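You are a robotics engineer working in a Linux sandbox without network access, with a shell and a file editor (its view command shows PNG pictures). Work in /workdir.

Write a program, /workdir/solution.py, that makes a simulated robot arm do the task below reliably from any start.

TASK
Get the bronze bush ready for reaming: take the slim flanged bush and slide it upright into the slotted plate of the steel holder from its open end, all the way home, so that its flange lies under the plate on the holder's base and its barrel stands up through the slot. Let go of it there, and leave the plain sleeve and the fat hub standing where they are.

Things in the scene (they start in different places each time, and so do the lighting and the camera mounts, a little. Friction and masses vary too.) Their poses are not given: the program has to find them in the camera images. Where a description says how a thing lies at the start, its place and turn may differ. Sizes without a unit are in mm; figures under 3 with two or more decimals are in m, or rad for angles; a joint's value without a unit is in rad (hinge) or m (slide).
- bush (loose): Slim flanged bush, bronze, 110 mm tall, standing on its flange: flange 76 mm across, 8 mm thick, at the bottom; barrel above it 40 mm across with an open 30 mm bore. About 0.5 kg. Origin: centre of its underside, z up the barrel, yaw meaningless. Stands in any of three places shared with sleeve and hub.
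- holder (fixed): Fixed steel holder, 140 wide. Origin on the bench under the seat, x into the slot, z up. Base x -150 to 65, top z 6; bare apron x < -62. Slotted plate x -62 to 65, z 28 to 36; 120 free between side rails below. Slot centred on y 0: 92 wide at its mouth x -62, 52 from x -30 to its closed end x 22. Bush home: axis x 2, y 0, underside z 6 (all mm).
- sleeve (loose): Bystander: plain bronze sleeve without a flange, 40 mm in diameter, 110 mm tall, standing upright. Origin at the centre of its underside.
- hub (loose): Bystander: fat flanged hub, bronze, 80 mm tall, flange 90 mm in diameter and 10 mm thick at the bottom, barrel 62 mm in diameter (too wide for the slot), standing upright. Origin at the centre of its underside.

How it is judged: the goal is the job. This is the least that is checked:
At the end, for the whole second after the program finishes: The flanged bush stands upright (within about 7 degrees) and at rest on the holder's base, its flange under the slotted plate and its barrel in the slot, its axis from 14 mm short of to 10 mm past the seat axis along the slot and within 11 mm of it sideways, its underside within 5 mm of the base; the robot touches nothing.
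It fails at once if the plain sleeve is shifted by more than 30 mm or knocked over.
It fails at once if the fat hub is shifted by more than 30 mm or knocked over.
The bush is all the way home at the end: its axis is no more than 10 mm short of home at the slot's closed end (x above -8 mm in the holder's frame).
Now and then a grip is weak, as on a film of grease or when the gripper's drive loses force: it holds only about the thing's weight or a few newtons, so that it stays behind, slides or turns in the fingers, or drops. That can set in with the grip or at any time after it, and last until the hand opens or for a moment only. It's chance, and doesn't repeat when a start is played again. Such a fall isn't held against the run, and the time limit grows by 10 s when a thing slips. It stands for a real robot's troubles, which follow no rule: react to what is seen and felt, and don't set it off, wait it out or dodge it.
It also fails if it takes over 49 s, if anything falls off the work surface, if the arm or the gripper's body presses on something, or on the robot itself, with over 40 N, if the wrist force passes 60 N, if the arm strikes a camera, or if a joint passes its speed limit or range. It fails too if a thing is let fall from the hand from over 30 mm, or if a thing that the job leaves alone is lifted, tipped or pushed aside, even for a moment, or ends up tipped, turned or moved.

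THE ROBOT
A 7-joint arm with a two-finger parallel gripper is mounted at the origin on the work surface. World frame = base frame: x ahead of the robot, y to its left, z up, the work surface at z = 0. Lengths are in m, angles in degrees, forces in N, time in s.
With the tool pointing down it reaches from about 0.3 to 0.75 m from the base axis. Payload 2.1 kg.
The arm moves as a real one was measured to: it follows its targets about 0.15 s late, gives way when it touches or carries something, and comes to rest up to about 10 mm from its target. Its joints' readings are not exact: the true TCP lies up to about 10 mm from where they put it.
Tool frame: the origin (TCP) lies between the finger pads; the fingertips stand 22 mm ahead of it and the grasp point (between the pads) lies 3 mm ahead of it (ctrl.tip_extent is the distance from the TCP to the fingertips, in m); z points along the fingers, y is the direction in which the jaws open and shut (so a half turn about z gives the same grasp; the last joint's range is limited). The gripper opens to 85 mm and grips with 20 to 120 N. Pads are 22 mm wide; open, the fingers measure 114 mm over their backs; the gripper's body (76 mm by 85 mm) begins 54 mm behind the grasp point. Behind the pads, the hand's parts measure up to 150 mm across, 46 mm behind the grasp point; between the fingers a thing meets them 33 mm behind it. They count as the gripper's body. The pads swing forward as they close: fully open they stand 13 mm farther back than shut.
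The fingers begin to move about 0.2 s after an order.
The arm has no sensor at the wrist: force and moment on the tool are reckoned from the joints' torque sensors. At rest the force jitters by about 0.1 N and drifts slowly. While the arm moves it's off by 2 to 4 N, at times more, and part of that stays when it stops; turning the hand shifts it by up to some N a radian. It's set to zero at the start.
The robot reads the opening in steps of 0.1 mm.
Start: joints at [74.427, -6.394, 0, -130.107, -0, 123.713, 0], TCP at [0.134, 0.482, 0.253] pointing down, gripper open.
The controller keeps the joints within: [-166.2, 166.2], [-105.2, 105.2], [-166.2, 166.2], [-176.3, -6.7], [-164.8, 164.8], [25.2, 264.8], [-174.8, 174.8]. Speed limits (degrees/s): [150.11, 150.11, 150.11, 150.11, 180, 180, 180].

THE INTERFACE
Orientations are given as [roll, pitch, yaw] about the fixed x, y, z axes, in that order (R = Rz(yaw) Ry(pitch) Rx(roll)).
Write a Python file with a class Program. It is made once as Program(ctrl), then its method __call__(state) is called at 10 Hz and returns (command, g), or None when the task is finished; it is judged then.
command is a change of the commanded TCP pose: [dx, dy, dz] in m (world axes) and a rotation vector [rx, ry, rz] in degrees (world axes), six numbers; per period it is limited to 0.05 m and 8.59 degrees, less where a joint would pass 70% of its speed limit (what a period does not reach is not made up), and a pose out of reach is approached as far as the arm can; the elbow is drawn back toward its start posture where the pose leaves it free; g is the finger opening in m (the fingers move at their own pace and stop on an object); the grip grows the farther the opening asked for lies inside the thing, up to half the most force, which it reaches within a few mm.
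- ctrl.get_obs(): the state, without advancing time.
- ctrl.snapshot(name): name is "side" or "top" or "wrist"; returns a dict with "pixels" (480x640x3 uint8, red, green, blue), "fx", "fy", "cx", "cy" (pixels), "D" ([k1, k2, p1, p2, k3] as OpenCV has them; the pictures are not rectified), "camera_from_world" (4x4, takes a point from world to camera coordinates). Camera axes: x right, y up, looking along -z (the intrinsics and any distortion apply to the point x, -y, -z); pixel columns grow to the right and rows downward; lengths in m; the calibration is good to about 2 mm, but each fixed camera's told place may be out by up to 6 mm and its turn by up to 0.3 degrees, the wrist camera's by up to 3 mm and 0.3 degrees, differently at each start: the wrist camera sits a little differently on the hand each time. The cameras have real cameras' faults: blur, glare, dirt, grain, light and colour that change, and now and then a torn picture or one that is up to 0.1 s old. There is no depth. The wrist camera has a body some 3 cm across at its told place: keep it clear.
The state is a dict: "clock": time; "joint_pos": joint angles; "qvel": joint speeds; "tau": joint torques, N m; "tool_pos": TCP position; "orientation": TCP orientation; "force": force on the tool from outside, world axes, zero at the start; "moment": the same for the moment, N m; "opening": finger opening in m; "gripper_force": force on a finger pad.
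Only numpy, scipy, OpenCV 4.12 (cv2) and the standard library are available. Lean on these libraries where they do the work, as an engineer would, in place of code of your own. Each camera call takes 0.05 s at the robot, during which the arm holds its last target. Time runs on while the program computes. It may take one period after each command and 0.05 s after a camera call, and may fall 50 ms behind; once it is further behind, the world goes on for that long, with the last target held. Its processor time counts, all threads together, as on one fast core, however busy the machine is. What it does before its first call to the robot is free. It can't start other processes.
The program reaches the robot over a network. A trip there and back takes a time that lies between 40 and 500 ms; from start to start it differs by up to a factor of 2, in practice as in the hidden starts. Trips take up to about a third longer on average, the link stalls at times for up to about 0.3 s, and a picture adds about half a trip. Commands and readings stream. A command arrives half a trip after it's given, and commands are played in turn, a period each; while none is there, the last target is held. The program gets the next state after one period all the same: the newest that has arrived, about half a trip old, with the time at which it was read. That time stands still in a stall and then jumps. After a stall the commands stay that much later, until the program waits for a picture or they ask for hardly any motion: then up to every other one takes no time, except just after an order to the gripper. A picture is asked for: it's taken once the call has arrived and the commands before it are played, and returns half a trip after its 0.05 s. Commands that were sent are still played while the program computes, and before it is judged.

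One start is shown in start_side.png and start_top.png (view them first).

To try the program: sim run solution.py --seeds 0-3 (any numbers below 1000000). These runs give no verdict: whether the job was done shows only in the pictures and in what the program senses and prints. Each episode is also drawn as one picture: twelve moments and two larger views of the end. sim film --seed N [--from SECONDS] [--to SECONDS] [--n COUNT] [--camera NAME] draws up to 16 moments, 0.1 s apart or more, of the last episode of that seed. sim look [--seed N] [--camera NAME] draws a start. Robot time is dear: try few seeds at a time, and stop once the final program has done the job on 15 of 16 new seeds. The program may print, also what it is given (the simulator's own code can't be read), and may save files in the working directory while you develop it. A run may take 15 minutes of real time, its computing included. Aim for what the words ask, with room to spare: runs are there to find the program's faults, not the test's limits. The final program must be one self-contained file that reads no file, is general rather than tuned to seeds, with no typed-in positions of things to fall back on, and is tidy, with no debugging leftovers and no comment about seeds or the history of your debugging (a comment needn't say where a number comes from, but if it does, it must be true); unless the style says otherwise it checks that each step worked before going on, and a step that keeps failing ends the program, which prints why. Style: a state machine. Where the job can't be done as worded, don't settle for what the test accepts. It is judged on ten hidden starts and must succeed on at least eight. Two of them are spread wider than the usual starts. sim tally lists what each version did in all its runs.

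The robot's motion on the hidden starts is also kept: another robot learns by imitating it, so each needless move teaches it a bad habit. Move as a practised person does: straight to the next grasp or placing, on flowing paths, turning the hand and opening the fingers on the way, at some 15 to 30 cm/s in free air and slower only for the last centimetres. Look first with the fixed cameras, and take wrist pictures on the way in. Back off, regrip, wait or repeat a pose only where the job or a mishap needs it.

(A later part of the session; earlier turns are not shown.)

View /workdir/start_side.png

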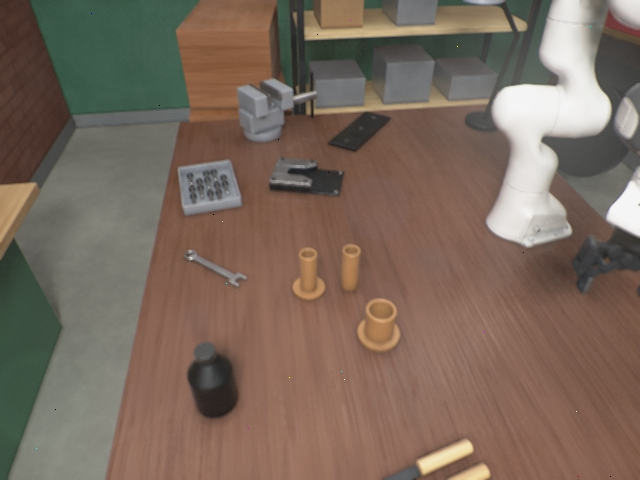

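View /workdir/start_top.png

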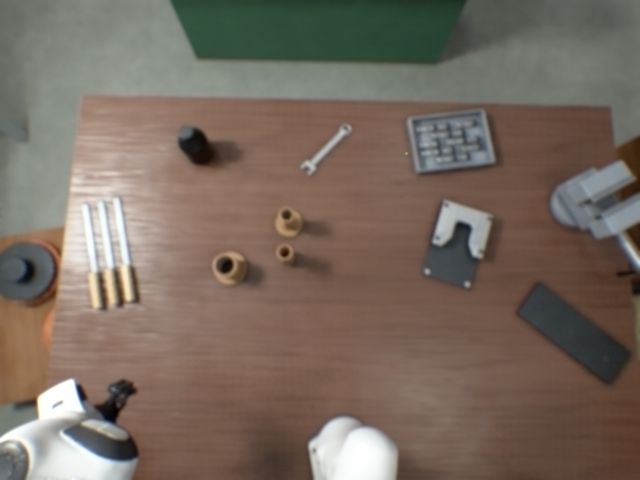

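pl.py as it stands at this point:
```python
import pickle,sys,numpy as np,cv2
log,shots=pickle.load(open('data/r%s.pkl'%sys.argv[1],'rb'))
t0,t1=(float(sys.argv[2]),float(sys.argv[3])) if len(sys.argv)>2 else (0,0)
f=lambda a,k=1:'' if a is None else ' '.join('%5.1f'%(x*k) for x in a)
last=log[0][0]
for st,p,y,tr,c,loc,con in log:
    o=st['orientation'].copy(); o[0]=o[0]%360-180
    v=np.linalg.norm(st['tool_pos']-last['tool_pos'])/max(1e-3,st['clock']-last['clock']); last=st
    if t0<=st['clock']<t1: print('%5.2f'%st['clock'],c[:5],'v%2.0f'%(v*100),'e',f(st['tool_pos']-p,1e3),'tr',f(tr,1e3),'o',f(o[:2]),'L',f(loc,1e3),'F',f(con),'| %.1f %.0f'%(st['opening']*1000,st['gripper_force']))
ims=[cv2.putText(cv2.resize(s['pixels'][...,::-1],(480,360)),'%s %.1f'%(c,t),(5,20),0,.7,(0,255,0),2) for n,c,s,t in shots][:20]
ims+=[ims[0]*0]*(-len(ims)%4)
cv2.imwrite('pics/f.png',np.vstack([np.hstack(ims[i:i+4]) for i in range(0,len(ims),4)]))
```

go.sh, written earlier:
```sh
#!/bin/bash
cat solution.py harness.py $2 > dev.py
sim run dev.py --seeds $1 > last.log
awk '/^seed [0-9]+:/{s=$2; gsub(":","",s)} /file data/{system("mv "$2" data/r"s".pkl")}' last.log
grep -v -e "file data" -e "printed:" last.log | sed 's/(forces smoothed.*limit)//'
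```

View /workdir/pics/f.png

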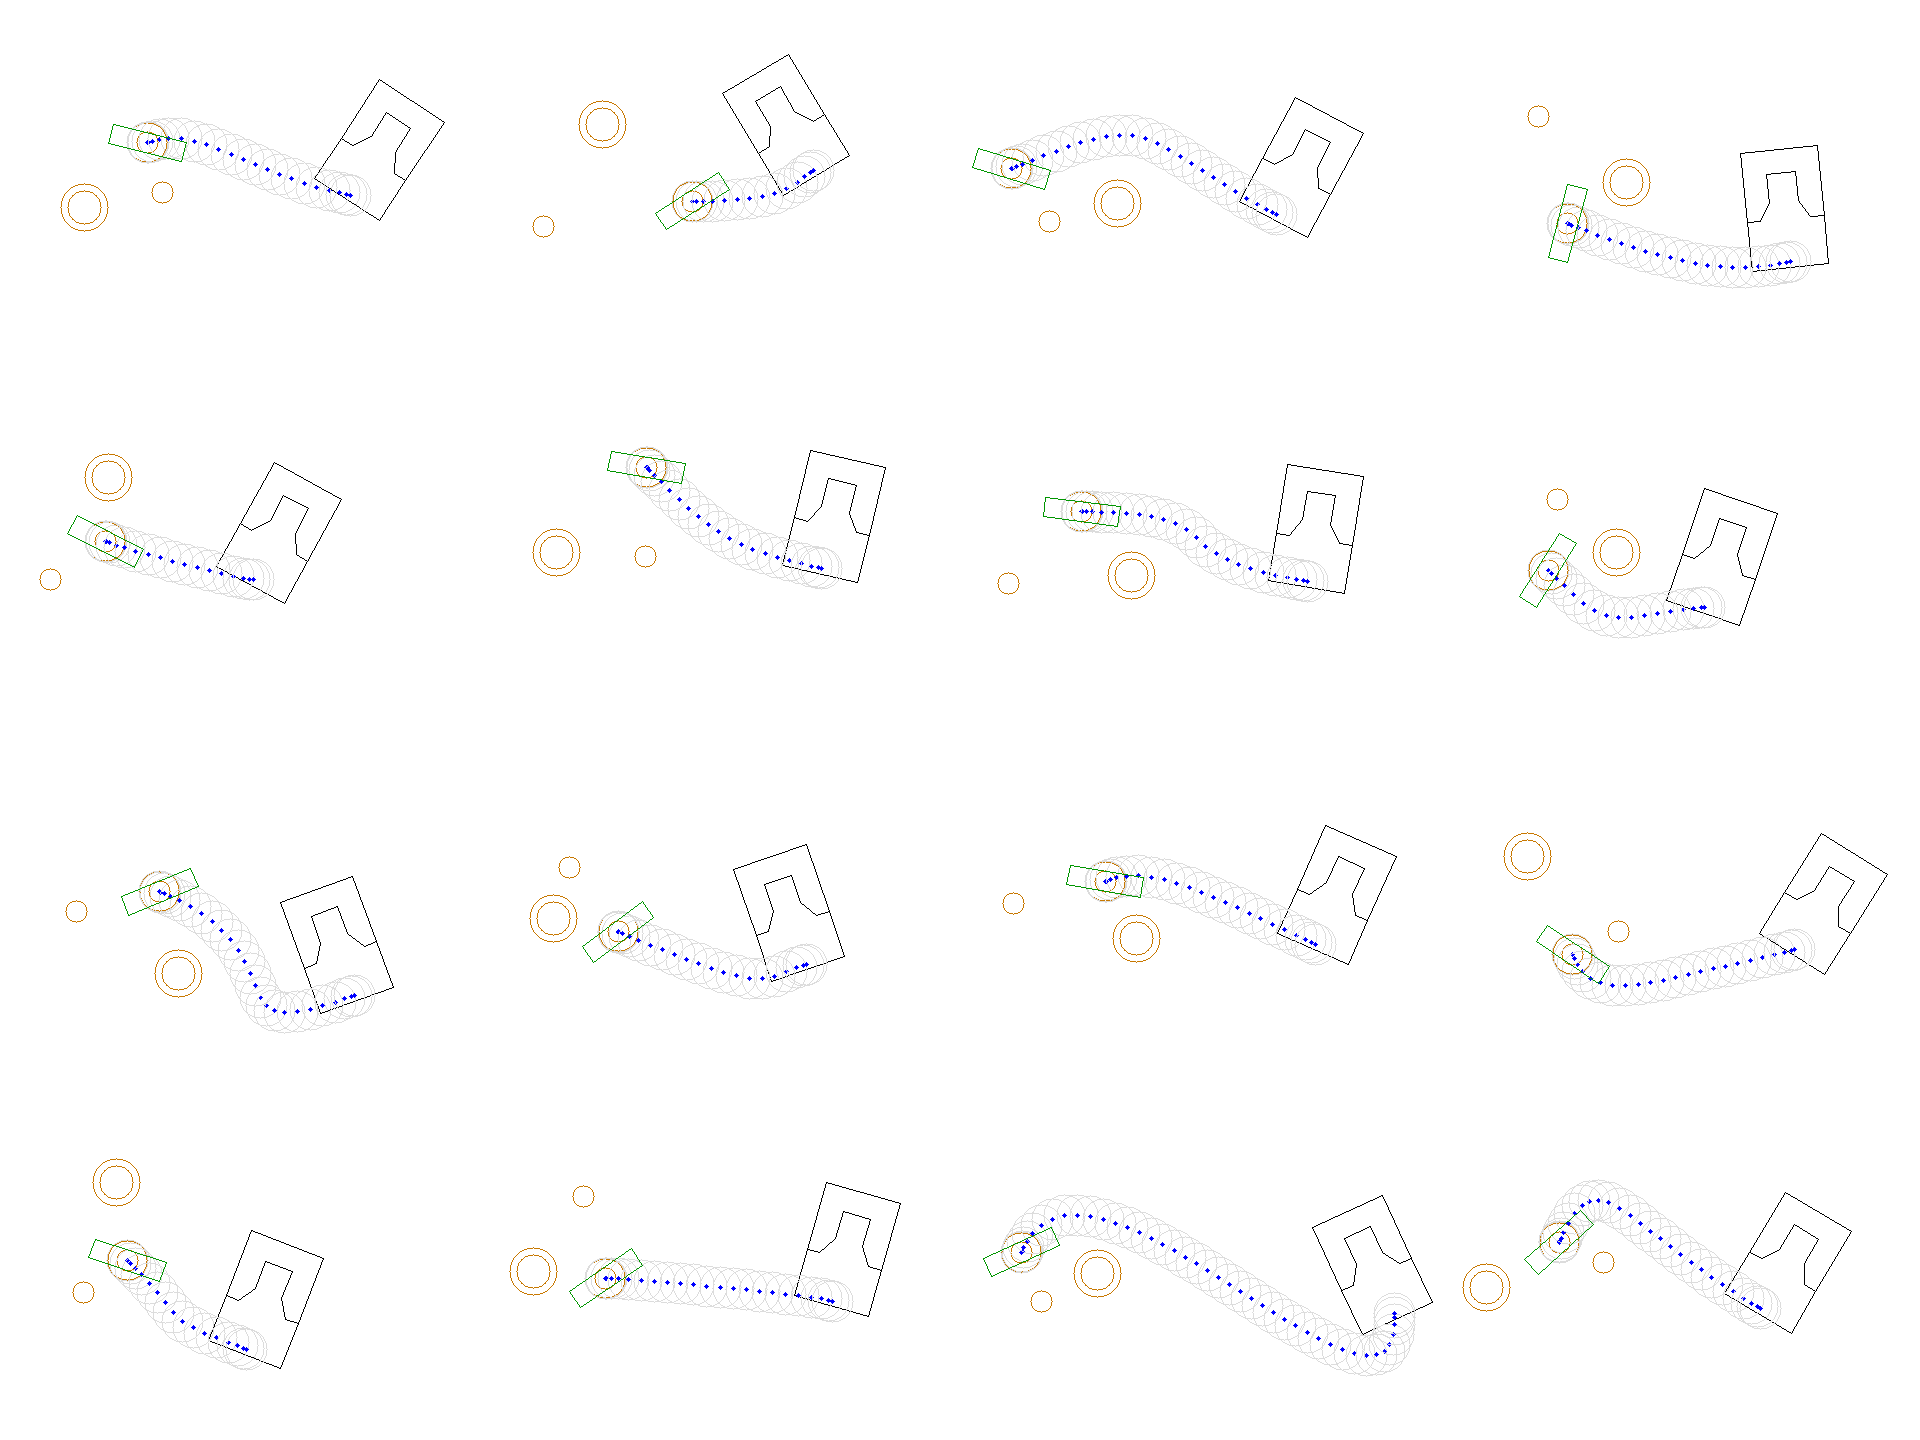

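```bash
cd /workdir; ./go.sh 0-2; python3 pl.py 0 0 30
```

View /workdir/pics/f.png

```text
seed 0: ran (18.41 s, 0.91 s of it while the program computed)
  peaks : {'wrist_N': 1.57, 'joint_speed': 0.42}
    3.0 s: the wrist camera doesn't show the bush standing; next STAND_BACK.
    7.0 s: the wrist camera doesn't show the bush standing; next STAND_BACK.
    11.0 s: the wrist camera doesn't show the bush standing; next STAND_BACK.
    15.1 s: the wrist camera doesn't show the bush standing; next STAND_BACK.
    Giving up after 4 tries at SURVEY: the wrist camera doesn't show the bush standing.
    survey@0.0 approach@0.0 stand_back@3.0 survey@4.9 approach@4.9 stand_back@7.0 survey@9.0 approach@9.0 stand_back@11.0 survey@13.0 approach@13.0 stand_back@15.1
    approach:B(15.0 -20.0 -22.0)0.32 | approach:B(14.5 -19.5 -20.0)0.31 | approach:B(14.5 -20.0 -21.5)0.21 | approach:B(15.0 -18.0 -19.0)0.27 | approach:B(10.0 -10.5 10.0)0.28 | approach:B(14.5 -17.5 -18.0)0.20 | approach:B(15.0 -17.5 -19.0)0.18 | approach:B(14.5 -16.5 -16.0)0.19 | approach:B(15.5 -17.5 -19.0)0.29 | approach:B(15.0 -17.5 -18.0)0.16 | approach:B(15.5 -17.0 -22.0)0.16 | approach:B(15.0 -17.0 -18.0)0.18
seed 1: ran (20.9 s, 0.18 s of it while the program computed)
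  peaks : {'wrist_N': 9.04, 'joint_speed': 0.21}
    4.6 s: the bush met something on the way; next SET_DOWN.
    7.7 s: the bush met something on the way; next SET_DOWN.
    10.9 s: the bush met something on the way; next SET_DOWN.
    The bush is home.
    survey@0.0 approach@0.0 grasp@2.9 carry@4.6 set_down@4.6 approach@5.1 grasp@5.9 carry@7.7 set_down@7.7 approach@8.3 grasp@9.1 carry@10.9 set_down@10.9 approach@11.4 grasp@12.2 carry@14.2 align@15.8 slide@16.5 release@18.2
    approach:B(12.5 -10.5 -1.0)0.81 | grasp:B(-2.5 2.5 3.0)0.68 | grasp:held(3.1 -2.1 -1.0) 0.0deg 0.70 | approach:B(0.5 -2.0 -2.0)0.81 | grasp:B(-0.5 3.0 2.5)0.67 | grasp:held(2.9 -2.9 0.0) 0.0deg 0.67 | approach:B(0.5 -2.0 -2.5)0.80 | grasp:B(-1.0 2.5 2.0)0.68 | grasp:held(3.8 -2.4 0.0) 0.0deg 0.68 | approach:B(0.0 -2.0 -2.0)0.80 | grasp:B(0.0 3.0 1.0)0.67 | grasp:held(1.5 -2.6 2.0) 0.0deg 0.69 | align:held(1.4 0.8 0.0) -1.0deg 0.64 | align:H(-2.6 2.0) 1.4deg 0.51 | release:B(-3.0 -1.5 -0.5)0.70 | release:H(2.6 -3.4) 0.3deg 0.55
    final (0.5 3.2 7.4) held (2.0 -3.0 -92.0) gaps (229.6 143.8)
seed 2: ran (13.17 s, 0.22 s of it while the program computed)
  peaks : {'wrist_N': 7.46, 'joint_speed': 0.2}
    The bush is home.
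    survey@0.0 approach@0.0 grasp@3.0 carry@4.7 align@7.8 slide@8.5 release@10.3
    approach:B(10.0 -12.5 -2.0)0.85 | grasp:B(-2.5 1.0 0.5)0.47 | grasp:held(0.4 -0.6 1.0) -1.0deg 0.57 | align:held(-0.6 0.7 1.0) -0.5deg 0.61 | align:H(-6.0 -4.6) 1.1deg 0.49 | release:B(-2.0 1.5 3.0)0.75 | release:H(-3.2 0.6) -0.9deg 0.35
    final (1.3 3.0 10.6) held (-3.5 -0.0 -90.5) gaps (64.3 53.8)
seed 0 drawn, picture: /workdir/pics/film_21_0.png
seed 1 drawn, picture: /workdir/pics/film_21_1.png
seed 2 drawn, picture: /workdir/pics/film_21_2.png
3 run
 0.00 appro v 0 e  -2.4   1.6   0.1 tr   0.0   0.0   0.0 o  -0.0   0.0 L  F  | 85.4 0
 0.54 appro v 0 e  -9.4   6.4   0.3 tr   0.0  -0.0   0.0 o  -0.0   0.0 L  F  | 85.4 0
 0.64 appro v 0 e -21.1  14.4   0.6 tr  -0.0   0.0   0.0 o   0.0   0.0 L  F  | 85.4 0
 0.72 appro v 1 e -36.7  25.2   1.0 tr  -0.0  -0.0   0.0 o   0.0   0.1 L  F  | 83.1 0
 0.84 appro v 7 e -50.5  36.2   0.2 tr  -0.2  -0.3   0.2 o   0.1   0.2 L  F  | 75.1 0
 0.95 appro v15 e -60.4  45.6  -1.4 tr  -0.5  -0.8   0.8 o   0.2   0.5 L  F  | 75.0 0
 1.04 appro v21 e -67.7  52.6  -2.4 tr  -1.1  -1.5   1.5 o   0.3   0.8 L  F  | 75.0 0
 1.14 appro v26 e -69.7  54.9  -2.3 tr  -1.7  -2.4   2.3 o   0.5   0.9 L  F  | 75.0 0
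 1.25 appro v30 e -66.9  52.3  -1.1 tr  -2.7  -2.9   2.8 o   0.6   0.9 L  F  | 75.0 0
 1.34 appro v31 e -68.6  51.6   0.4 tr  -3.3  -3.3   3.2 o   0.6   0.9 L  F  | 75.0 0
 1.44 appro v30 e -69.6  49.4   1.9 tr  -3.8  -3.3   3.2 o   0.6   0.9 L  F  | 75.0 0
 1.55 appro v29 e -69.7  46.5   3.0 tr  -4.3  -2.9   3.1 o   0.6   0.8 L  F  | 75.0 0
 1.65 appro v28 e -72.2  44.7   3.7 tr  -4.3  -2.1   2.9 o   0.6   0.9 L  F  | 75.0 0
 1.74 appro v28 e -77.4  43.6   4.6 tr  -3.6  -1.1   2.6 o   0.7   0.9 L  F  | 75.0 0
 1.85 appro v28 e -79.1  40.3   6.8 tr  -2.6   0.3   2.0 o   0.8   0.7 L  F  | 75.0 0
 1.95 appro v28 e -81.0  39.9   9.1 tr  -1.4   1.7   1.1 o   0.8   0.4 L  F  | 75.0 0
 2.05 appro v29 e -81.3  40.2  10.3 tr  -0.3   3.0   0.0 o   0.6   0.1 L  F  | 75.0 0
 2.13 appro v30 e -84.6  43.3  10.9 tr   0.8   4.4  -0.9 o   0.3  -0.0 L  F  | 75.0 0
 2.25 appro v30 e -79.0  40.9  10.7 tr   1.8   5.7  -1.6 o  -0.3  -0.3 L  F  | 75.0 0
 2.35 appro v29 e -77.1  41.3  11.8 tr   2.7   7.0  -2.1 o  -0.5  -0.4 L  F  | 75.0 0
 2.44 appro v29 e -72.4  40.2  14.6 tr   3.4   8.1  -2.4 o  -0.5  -0.5 L  F  | 75.0 0
 2.55 appro v29 e -58.0  33.0  18.3 tr   3.9   8.9  -2.5 o  -0.5  -0.8 L  F  | 75.0 0
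 2.65 appro v28 e -41.6  24.1  23.8 tr   4.2   9.3  -2.5 o  -0.4  -1.0 L  F  | 75.0 0
 2.75 appro v23 e -24.8  14.9  31.8 tr   4.4   9.5  -2.3 o  -0.4  -1.0 L  F  | 75.0 0
 2.84 appro v18 e -12.5   8.1  36.1 tr   4.6   9.5  -1.8 o  -0.5  -0.9 L  F  | 75.0 0
 2.95 stand v14 e  -3.8   4.1   8.9 tr   4.9   9.2  -1.2 o  -0.9  -0.3 L  F  | 75.0 0
 3.42 stand v 6 e   8.4   7.6 -37.4 tr   4.6   8.2   0.1 o  -1.3   0.1 L  F  | 75.0 0
 3.52 stand v 2 e  20.8  10.9 -54.1 tr   4.1   7.2   0.5 o  -1.2  -0.1 L  F  | 75.0 0
 3.62 stand v 9 e  41.6  17.3 -62.9 tr   2.8   5.9   0.4 o  -0.7  -0.7 L  F  | 75.0 0
 3.73 stand v17 e  64.1  25.1 -58.9 tr   1.5   4.6  -0.2 o   0.1  -0.8 L  F  | 75.0 0
 3.83 stand v24 e  82.1  30.0 -47.2 tr   0.1   3.2  -1.4 o   0.4  -0.5 L  F  | 75.0 0
 3.92 stand v26 e  93.3  31.8 -34.6 tr  -1.1   1.9  -2.8 o   0.4  -0.1 L  F  | 75.0 0
 4.03 stand v29 e  97.4  31.6 -25.6 tr  -1.8   1.1  -4.1 o   0.2   0.5 L  F  | 75.0 0
 4.12 stand v31 e  97.3  30.8 -20.1 tr  -2.0   0.4  -4.9 o   0.1   1.0 L  F  | 75.0 0
 4.22 stand v31 e  95.4  30.1 -16.8 tr  -2.0  -0.1  -5.1 o  -0.0   1.4 L  F  | 75.0 0
 4.32 stand v31 e  95.9  30.3 -15.0 tr  -1.7  -0.5  -4.7 o  -0.1   1.7 L  F  | 75.0 0
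 4.42 stand v30 e  88.3  28.5 -12.6 tr  -1.5  -1.1  -3.9 o  -0.0   1.9 L  F  | 75.0 0
 4.53 stand v30 e  78.4  25.9 -10.4 tr  -1.3  -1.6  -3.0 o  -0.0   2.1 L  F  | 75.0 0
 4.62 stand v29 e  66.3  22.6  -8.2 tr  -1.1  -2.2  -2.0 o   0.0   2.2 L  F  | 75.0 0
 4.72 stand v26 e  48.9  17.6  -5.8 tr  -0.9  -2.8  -1.2 o   0.1   2.2 L  F  | 75.0 0
 4.82 stand v22 e  30.8  12.2  -3.8 tr  -0.7  -3.4  -0.7 o   0.4   1.9 L  F  | 75.0 0
 4.92 appro v16 e   9.4   5.7  -1.3 tr  -0.6  -3.9  -0.3 o   0.7   1.5 L  F  | 75.0 0
 5.49 appro v 3 e -15.0  -3.1   1.4 tr  -0.4  -4.0   0.0 o   0.9   0.6 L  F  | 75.0 0
 5.59 appro v 0 e -31.1  -7.7   4.8 tr  -0.3  -4.1   0.4 o   0.9   0.6 L  F  | 75.0 0
 5.68 appro v 1 e -52.2 -14.1   9.1 tr  -0.2  -4.2   0.7 o   0.9   0.6 L  F  | 75.0 0
 5.78 appro v 6 e -72.6 -20.6  14.7 tr  -0.2  -4.1   0.8 o   1.0   0.2 L  F  | 75.0 0
 5.88 appro v14 e -86.4 -25.3  19.9 tr  -0.3  -4.0   0.5 o   1.2  -0.6 L  F  | 75.0 0
 5.98 appro v20 e -94.6 -28.5  23.5 tr  -0.5  -3.7   0.0 o   1.2  -1.1 L  F  | 75.0 0
 6.08 appro v26 e -97.5 -30.6  25.5 tr  -0.8  -3.2  -0.7 o   0.9  -1.6 L  F  | 75.0 0
 6.18 appro v29 e -97.4 -31.2  26.0 tr  -1.1  -2.6  -1.3 o   0.5  -1.8 L  F  | 75.0 0
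 6.29 appro v31 e -93.9 -30.1  24.9 tr  -1.3  -2.0  -1.6 o   0.1  -1.6 L  F  | 75.0 0
 6.39 appro v31 e -91.6 -29.3  24.9 tr  -1.5  -1.4  -1.6 o  -0.1  -1.4 L  F  | 75.0 0
 6.49 appro v30 e -84.1 -27.0  26.2 tr  -1.7  -0.9  -1.3 o  -0.3  -1.3 L  F  | 75.0 0
 6.59 appro v29 e -70.5 -23.0  29.0 tr  -1.7  -0.4  -0.9 o  -0.4  -1.2 L  F  | 75.0 0
 6.69 appro v28 e -52.2 -17.6  33.7 tr  -1.6   0.2  -0.4 o  -0.6  -1.2 L  F  | 75.0 0
 6.79 appro v24 e -33.4 -11.8  40.2 tr  -1.4   0.7   0.4 o  -0.8  -1.0 L  F  | 75.0 0
 6.89 appro v19 e -19.4  -7.3  40.4 tr  -0.7   1.2   1.6 o  -1.1  -0.6 L  F  | 75.0 0
 6.98 stand v16 e -10.8  -4.6  12.8 tr   0.7   1.8   2.5 o  -1.4  -0.2 L  F  | 75.0 0
 7.47 stand v 6 e   3.9  -0.4 -34.1 tr   1.1   2.2   3.9 o  -1.5  -0.1 L  F  | 75.0 0
 7.57 stand v 2 e  16.4   3.2 -50.6 tr   1.4   2.5   3.9 o  -1.4  -0.3 L  F  | 75.0 0
 7.67 stand v11 e  38.0   9.9 -56.8 tr   0.7   2.5   4.0 o  -0.9  -1.0 L  F  | 75.0 0
 7.77 stand v19 e  60.5  17.0 -54.4 tr  -0.6   2.1   3.6 o  -0.6  -1.2 L  F  | 75.0 0
 7.86 stand v24 e  79.5  23.2 -44.6 tr  -2.0   1.6   2.5 o  -0.3  -1.0 L  F  | 75.0 0
 7.97 stand v26 e  90.1  27.2 -30.2 tr  -3.3   0.8   1.2 o  -0.2  -0.5 L  F  | 75.0 0
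 8.07 stand v27 e  95.1  29.6 -21.4 tr  -4.3   0.1  -0.2 o  -0.0   0.1 L  F  | 75.0 0
 8.18 stand v29 e  93.8  30.3 -15.6 tr  -4.6  -0.7  -1.4 o   0.1   0.9 L  F  | 75.0 0
 8.27 stand v30 e  95.0  30.9 -13.0 tr  -4.7  -1.4  -2.2 o   0.1   1.3 L  F  | 75.0 0
 8.37 stand v31 e  93.2  30.4 -10.6 tr  -4.6  -2.1  -2.4 o   0.2   1.6 L  F  | 75.0 0
 8.47 stand v31 e  85.6  28.0  -8.4 tr  -4.4  -2.7  -2.3 o   0.2   1.9 L  F  | 75.0 0
 8.57 stand v30 e  77.9  25.6  -6.8 tr  -4.3  -3.3  -1.9 o   0.2   2.1 L  F  | 75.0 0
 8.67 stand v29 e  63.3  21.2  -5.3 tr  -4.0  -3.8  -1.4 o   0.2   2.2 L  F  | 75.0 0
 8.78 stand v26 e  44.0  15.4  -3.7 tr  -3.9  -4.3  -0.9 o   0.3   2.2 L  F  | 75.0 0
 8.88 stand v21 e  26.4  10.1  -2.5 tr  -3.8  -4.7  -0.6 o   0.5   1.9 L  F  | 75.0 0
 8.97 appro v15 e   6.5   4.1  -0.7 tr  -3.7  -5.1  -0.3 o   0.8   1.5 L  F  | 75.0 0
 9.52 appro v 3 e -18.1  -3.8   1.5 tr  -2.9  -5.1   0.0 o   1.2   0.6 L  F  | 75.0 0
 9.62 appro v 0 e -34.2  -8.3   4.9 tr  -2.5  -5.2   0.4 o   1.2   0.6 L  F  | 75.0 0
 9.72 appro v 0 e -55.5 -14.6   9.2 tr  -2.2  -5.3   0.7 o   1.2   0.7 L  F  | 75.0 0
 9.82 appro v 6 e -75.5 -20.7  14.7 tr  -2.1  -5.3   0.9 o   1.4   0.2 L  F  | 75.0 0
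 9.92 appro v14 e -90.6 -25.5  20.1 tr  -2.2  -5.4   0.8 o   1.6  -0.4 L  F  | 75.0 0
10.03 appro v21 e -96.4 -27.9  23.7 tr  -2.3  -5.3   0.3 o   1.7  -1.0 L  F  | 75.0 0
10.12 appro v27 e -98.3 -29.4  25.6 tr  -2.6  -5.0  -0.4 o   1.6  -1.3 L  F  | 75.0 0
10.22 appro v30 e -97.4 -30.3  25.6 tr  -2.9  -4.6  -0.9 o   1.3  -1.3 L  F  | 75.0 0
10.32 appro v31 e -98.2 -31.4  25.5 tr  -3.2  -4.1  -1.2 o   0.9  -1.2 L  F  | 75.0 0
10.43 appro v31 e -93.2 -30.7  24.8 tr  -3.3  -3.4  -1.1 o   0.4  -1.0 L  F  | 75.0 0
10.53 appro v30 e -85.7 -28.9  26.1 tr  -3.5  -2.6  -0.8 o   0.1  -1.0 L  F  | 75.0 0
10.62 appro v29 e -72.1 -25.0  29.1 tr  -3.6  -1.8  -0.3 o  -0.2  -1.0 L  F  | 75.0 0
10.71 appro v28 e -57.9 -20.8  35.5 tr  -3.6  -1.0   0.2 o  -0.5  -1.1 L  F  | 75.0 0
10.82 appro v25 e -36.7 -14.1  41.6 tr  -3.4  -0.4   1.1 o  -0.7  -1.0 L  F  | 75.0 0
10.92 appro v20 e -22.1  -9.3  42.0 tr  -2.6   0.4   2.3 o  -1.0  -0.6 L  F  | 75.0 0
11.01 stand v16 e -13.1  -6.1  14.6 tr  -1.2   1.3   3.3 o  -1.3  -0.2 L  F  | 75.0 0
11.49 stand v 6 e   2.1  -1.2 -33.5 tr  -0.4   1.8   4.7 o  -1.4  -0.0 L  F  | 75.0 0
11.57 stand v 2 e  14.3   2.3 -50.2 tr   0.1   2.2   4.7 o  -1.3  -0.2 L  F  | 75.0 0
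11.68 stand v10 e  36.1   8.9 -57.2 tr  -0.2   2.3   4.6 o  -0.9  -1.0 L  F  | 75.0 0
11.78 stand v18 e  59.1  15.9 -53.4 tr  -1.3   2.1   4.3 o  -0.6  -1.3 L  F  | 75.0 0
11.88 stand v24 e  77.5  21.5 -41.8 tr  -2.7   1.8   3.2 o  -0.6  -1.2 L  F  | 75.0 0
11.99 stand v26 e  87.8  24.9 -28.0 tr  -4.0   1.3   1.9 o  -0.6  -0.8 L  F  | 75.0 0
12.09 stand v28 e  92.1  26.5 -19.5 tr  -5.0   1.0   0.5 o  -0.8  -0.2 L  F  | 75.0 0
12.19 stand v30 e  92.1  27.1 -14.1 tr  -5.5   0.6  -0.8 o  -0.8   0.4 L  F  | 75.0 0
12.28 stand v31 e  92.8  27.8 -11.2 tr  -5.6   0.3  -1.7 o  -0.9   0.8 L  F  | 75.0 0
12.38 stand v31 e  90.6  27.8  -9.0 tr  -5.5  -0.1  -2.1 o  -0.8   1.1 L  F  | 75.0 0
12.48 stand v31 e  85.3  26.6  -7.4 tr  -5.5  -0.5  -2.1 o  -0.7   1.3 L  F  | 75.0 0
12.59 stand v30 e  72.8  23.3  -6.0 tr  -5.2  -0.9  -1.8 o  -0.7   1.5 L  F  | 75.0 0
12.69 stand v29 e  58.5  19.4  -4.7 tr  -5.0  -1.3  -1.3 o  -0.6   1.7 L  F  | 75.0 0
12.79 stand v26 e  41.8  14.6  -3.4 tr  -4.8  -1.8  -0.9 o  -0.5   1.7 L  F  | 75.0 0
12.88 stand v20 e  26.5  10.3  -2.4 tr  -4.8  -2.2  -0.5 o  -0.2   1.4 L  F  | 75.0 0
12.99 appro v15 e   5.9   4.3  -0.6 tr  -4.7  -2.7  -0.2 o   0.1   1.0 L  F  | 75.0 0
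13.58 appro v 2 e -18.2  -3.3   1.4 tr  -3.9  -2.7   0.1 o   0.5   0.3 L  F  | 75.0 0
13.68 appro v 0 e -34.3  -7.8   4.8 tr  -3.5  -2.9   0.4 o   0.5   0.3 L  F  | 75.0 0
13.78 appro v 1 e -55.3 -14.0   9.1 tr  -3.2  -3.1   0.8 o   0.5   0.3 L  F  | 75.0 0
13.88 appro v 7 e -75.0 -19.9  14.7 tr  -3.2  -3.3   0.9 o   0.8  -0.2 L  F  | 75.0 0
13.98 appro v14 e -89.0 -24.2  19.7 tr  -3.1  -3.4   0.8 o   1.0  -0.7 L  F  | 75.0 0
14.08 appro v21 e -96.7 -26.8  23.4 tr  -3.2  -3.5   0.3 o   1.2  -1.2 L  F  | 75.0 0
14.18 appro v26 e -99.1 -27.9  25.5 tr  -3.3  -3.6  -0.3 o   1.2  -1.5 L  F  | 75.0 0
14.28 appro v30 e -100.9 -28.9  26.4 tr  -3.5  -3.5  -0.9 o   1.0  -1.5 L  F  | 75.0 0
14.38 appro v31 e -96.9 -28.4  25.0 tr  -3.5  -3.4  -1.2 o   0.7  -1.3 L  F  | 75.0 0
14.47 appro v31 e -96.7 -28.8  25.6 tr  -3.6  -3.1  -1.1 o   0.4  -1.1 L  F  | 75.0 0
14.58 appro v30 e -86.7 -26.4  26.2 tr  -3.6  -2.8  -0.8 o   0.2  -1.0 L  F  | 75.0 0
14.68 appro v29 e -75.1 -23.5  29.8 tr  -3.6  -2.4  -0.3 o  -0.0  -0.9 L  F  | 75.0 0
14.78 appro v28 e -56.4 -18.5  34.7 tr  -3.5  -1.9   0.3 o  -0.2  -0.9 L  F  | 75.0 0
14.88 appro v25 e -37.0 -13.2  41.5 tr  -3.3  -1.4   1.2 o  -0.4  -0.8 L  F  | 75.0 0
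14.97 appro v20 e -22.3  -9.0  41.9 tr  -2.4  -0.7   2.4 o  -0.7  -0.4 L  F  | 75.0 0
15.07 stand v16 e -12.7  -6.2  13.4 tr  -1.0   0.2   3.3 o  -1.1  -0.0 L  F  | 75.0 0
15.54 stand v 6 e   1.9  -1.4 -33.6 tr  -0.2   0.8   4.7 o  -1.2   0.1 L  F  | 75.0 0
15.65 stand v 3 e  14.8   2.3 -49.4 tr   0.2   1.2   4.7 o  -1.1  -0.1 L  F  | 75.0 0
15.74 stand v10 e  36.0   8.7 -57.7 tr  -0.1   1.4   4.7 o  -0.6  -0.8 L  F  | 75.0 0
15.84 stand v17 e  59.3  15.7 -55.0 tr  -1.1   1.2   4.3 o  -0.4  -1.2 L  F  | 75.0 0
15.94 stand v23 e  78.3  21.3 -43.8 tr  -2.5   1.0   3.4 o  -0.4  -1.1 L  F  | 75.0 0
16.03 stand v25 e  92.5  25.6 -32.5 tr  -3.9   0.6   2.0 o  -0.5  -0.8 L  F  | 75.0 0
16.14 stand v27 e  96.4  27.0 -21.5 tr  -4.9   0.4   0.6 o  -0.7  -0.2 L  F  | 75.0 0
16.25 stand v30 e  94.6  27.0 -14.6 tr  -5.4   0.2  -0.7 o  -0.8   0.3 L  F  | 75.0 0
16.34 stand v31 e  95.4  27.6 -11.5 tr  -5.7  -0.0  -1.7 o  -0.9   0.7 L  F  | 75.0 0
16.40 stand v31 e 105.7  30.7 -10.7 tr  -5.7  -0.2  -2.3 o  -0.9   0.9 L  F  | 75.0 0
16.55 stand v31 e  85.5  25.6  -7.3 tr  -5.7  -0.5  -2.3 o  -0.9   1.2 L  F  | 75.0 0
16.64 stand v29 e  78.5  23.8  -6.2 tr  -5.6  -0.7  -2.1 o  -0.9   1.3 L  F  | 75.0 0
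16.75 stand v28 e  62.6  19.6  -5.1 tr  -5.4  -1.0  -1.6 o  -0.9   1.5 L  F  | 75.0 0
16.84 stand v26 e  47.6  15.5  -4.2 tr  -5.3  -1.3  -1.1 o  -0.8   1.5 L  F  | 75.0 0
16.93 stand v22 e  30.8  10.8  -3.2 tr  -5.2  -1.7  -0.6 o  -0.6   1.4 L  F  | 75.0 0
17.04 stand v17 e  13.5   6.0  -2.2 tr  -5.0  -2.0  -0.2 o  -0.3   1.0 L  F  | 75.0 0
```

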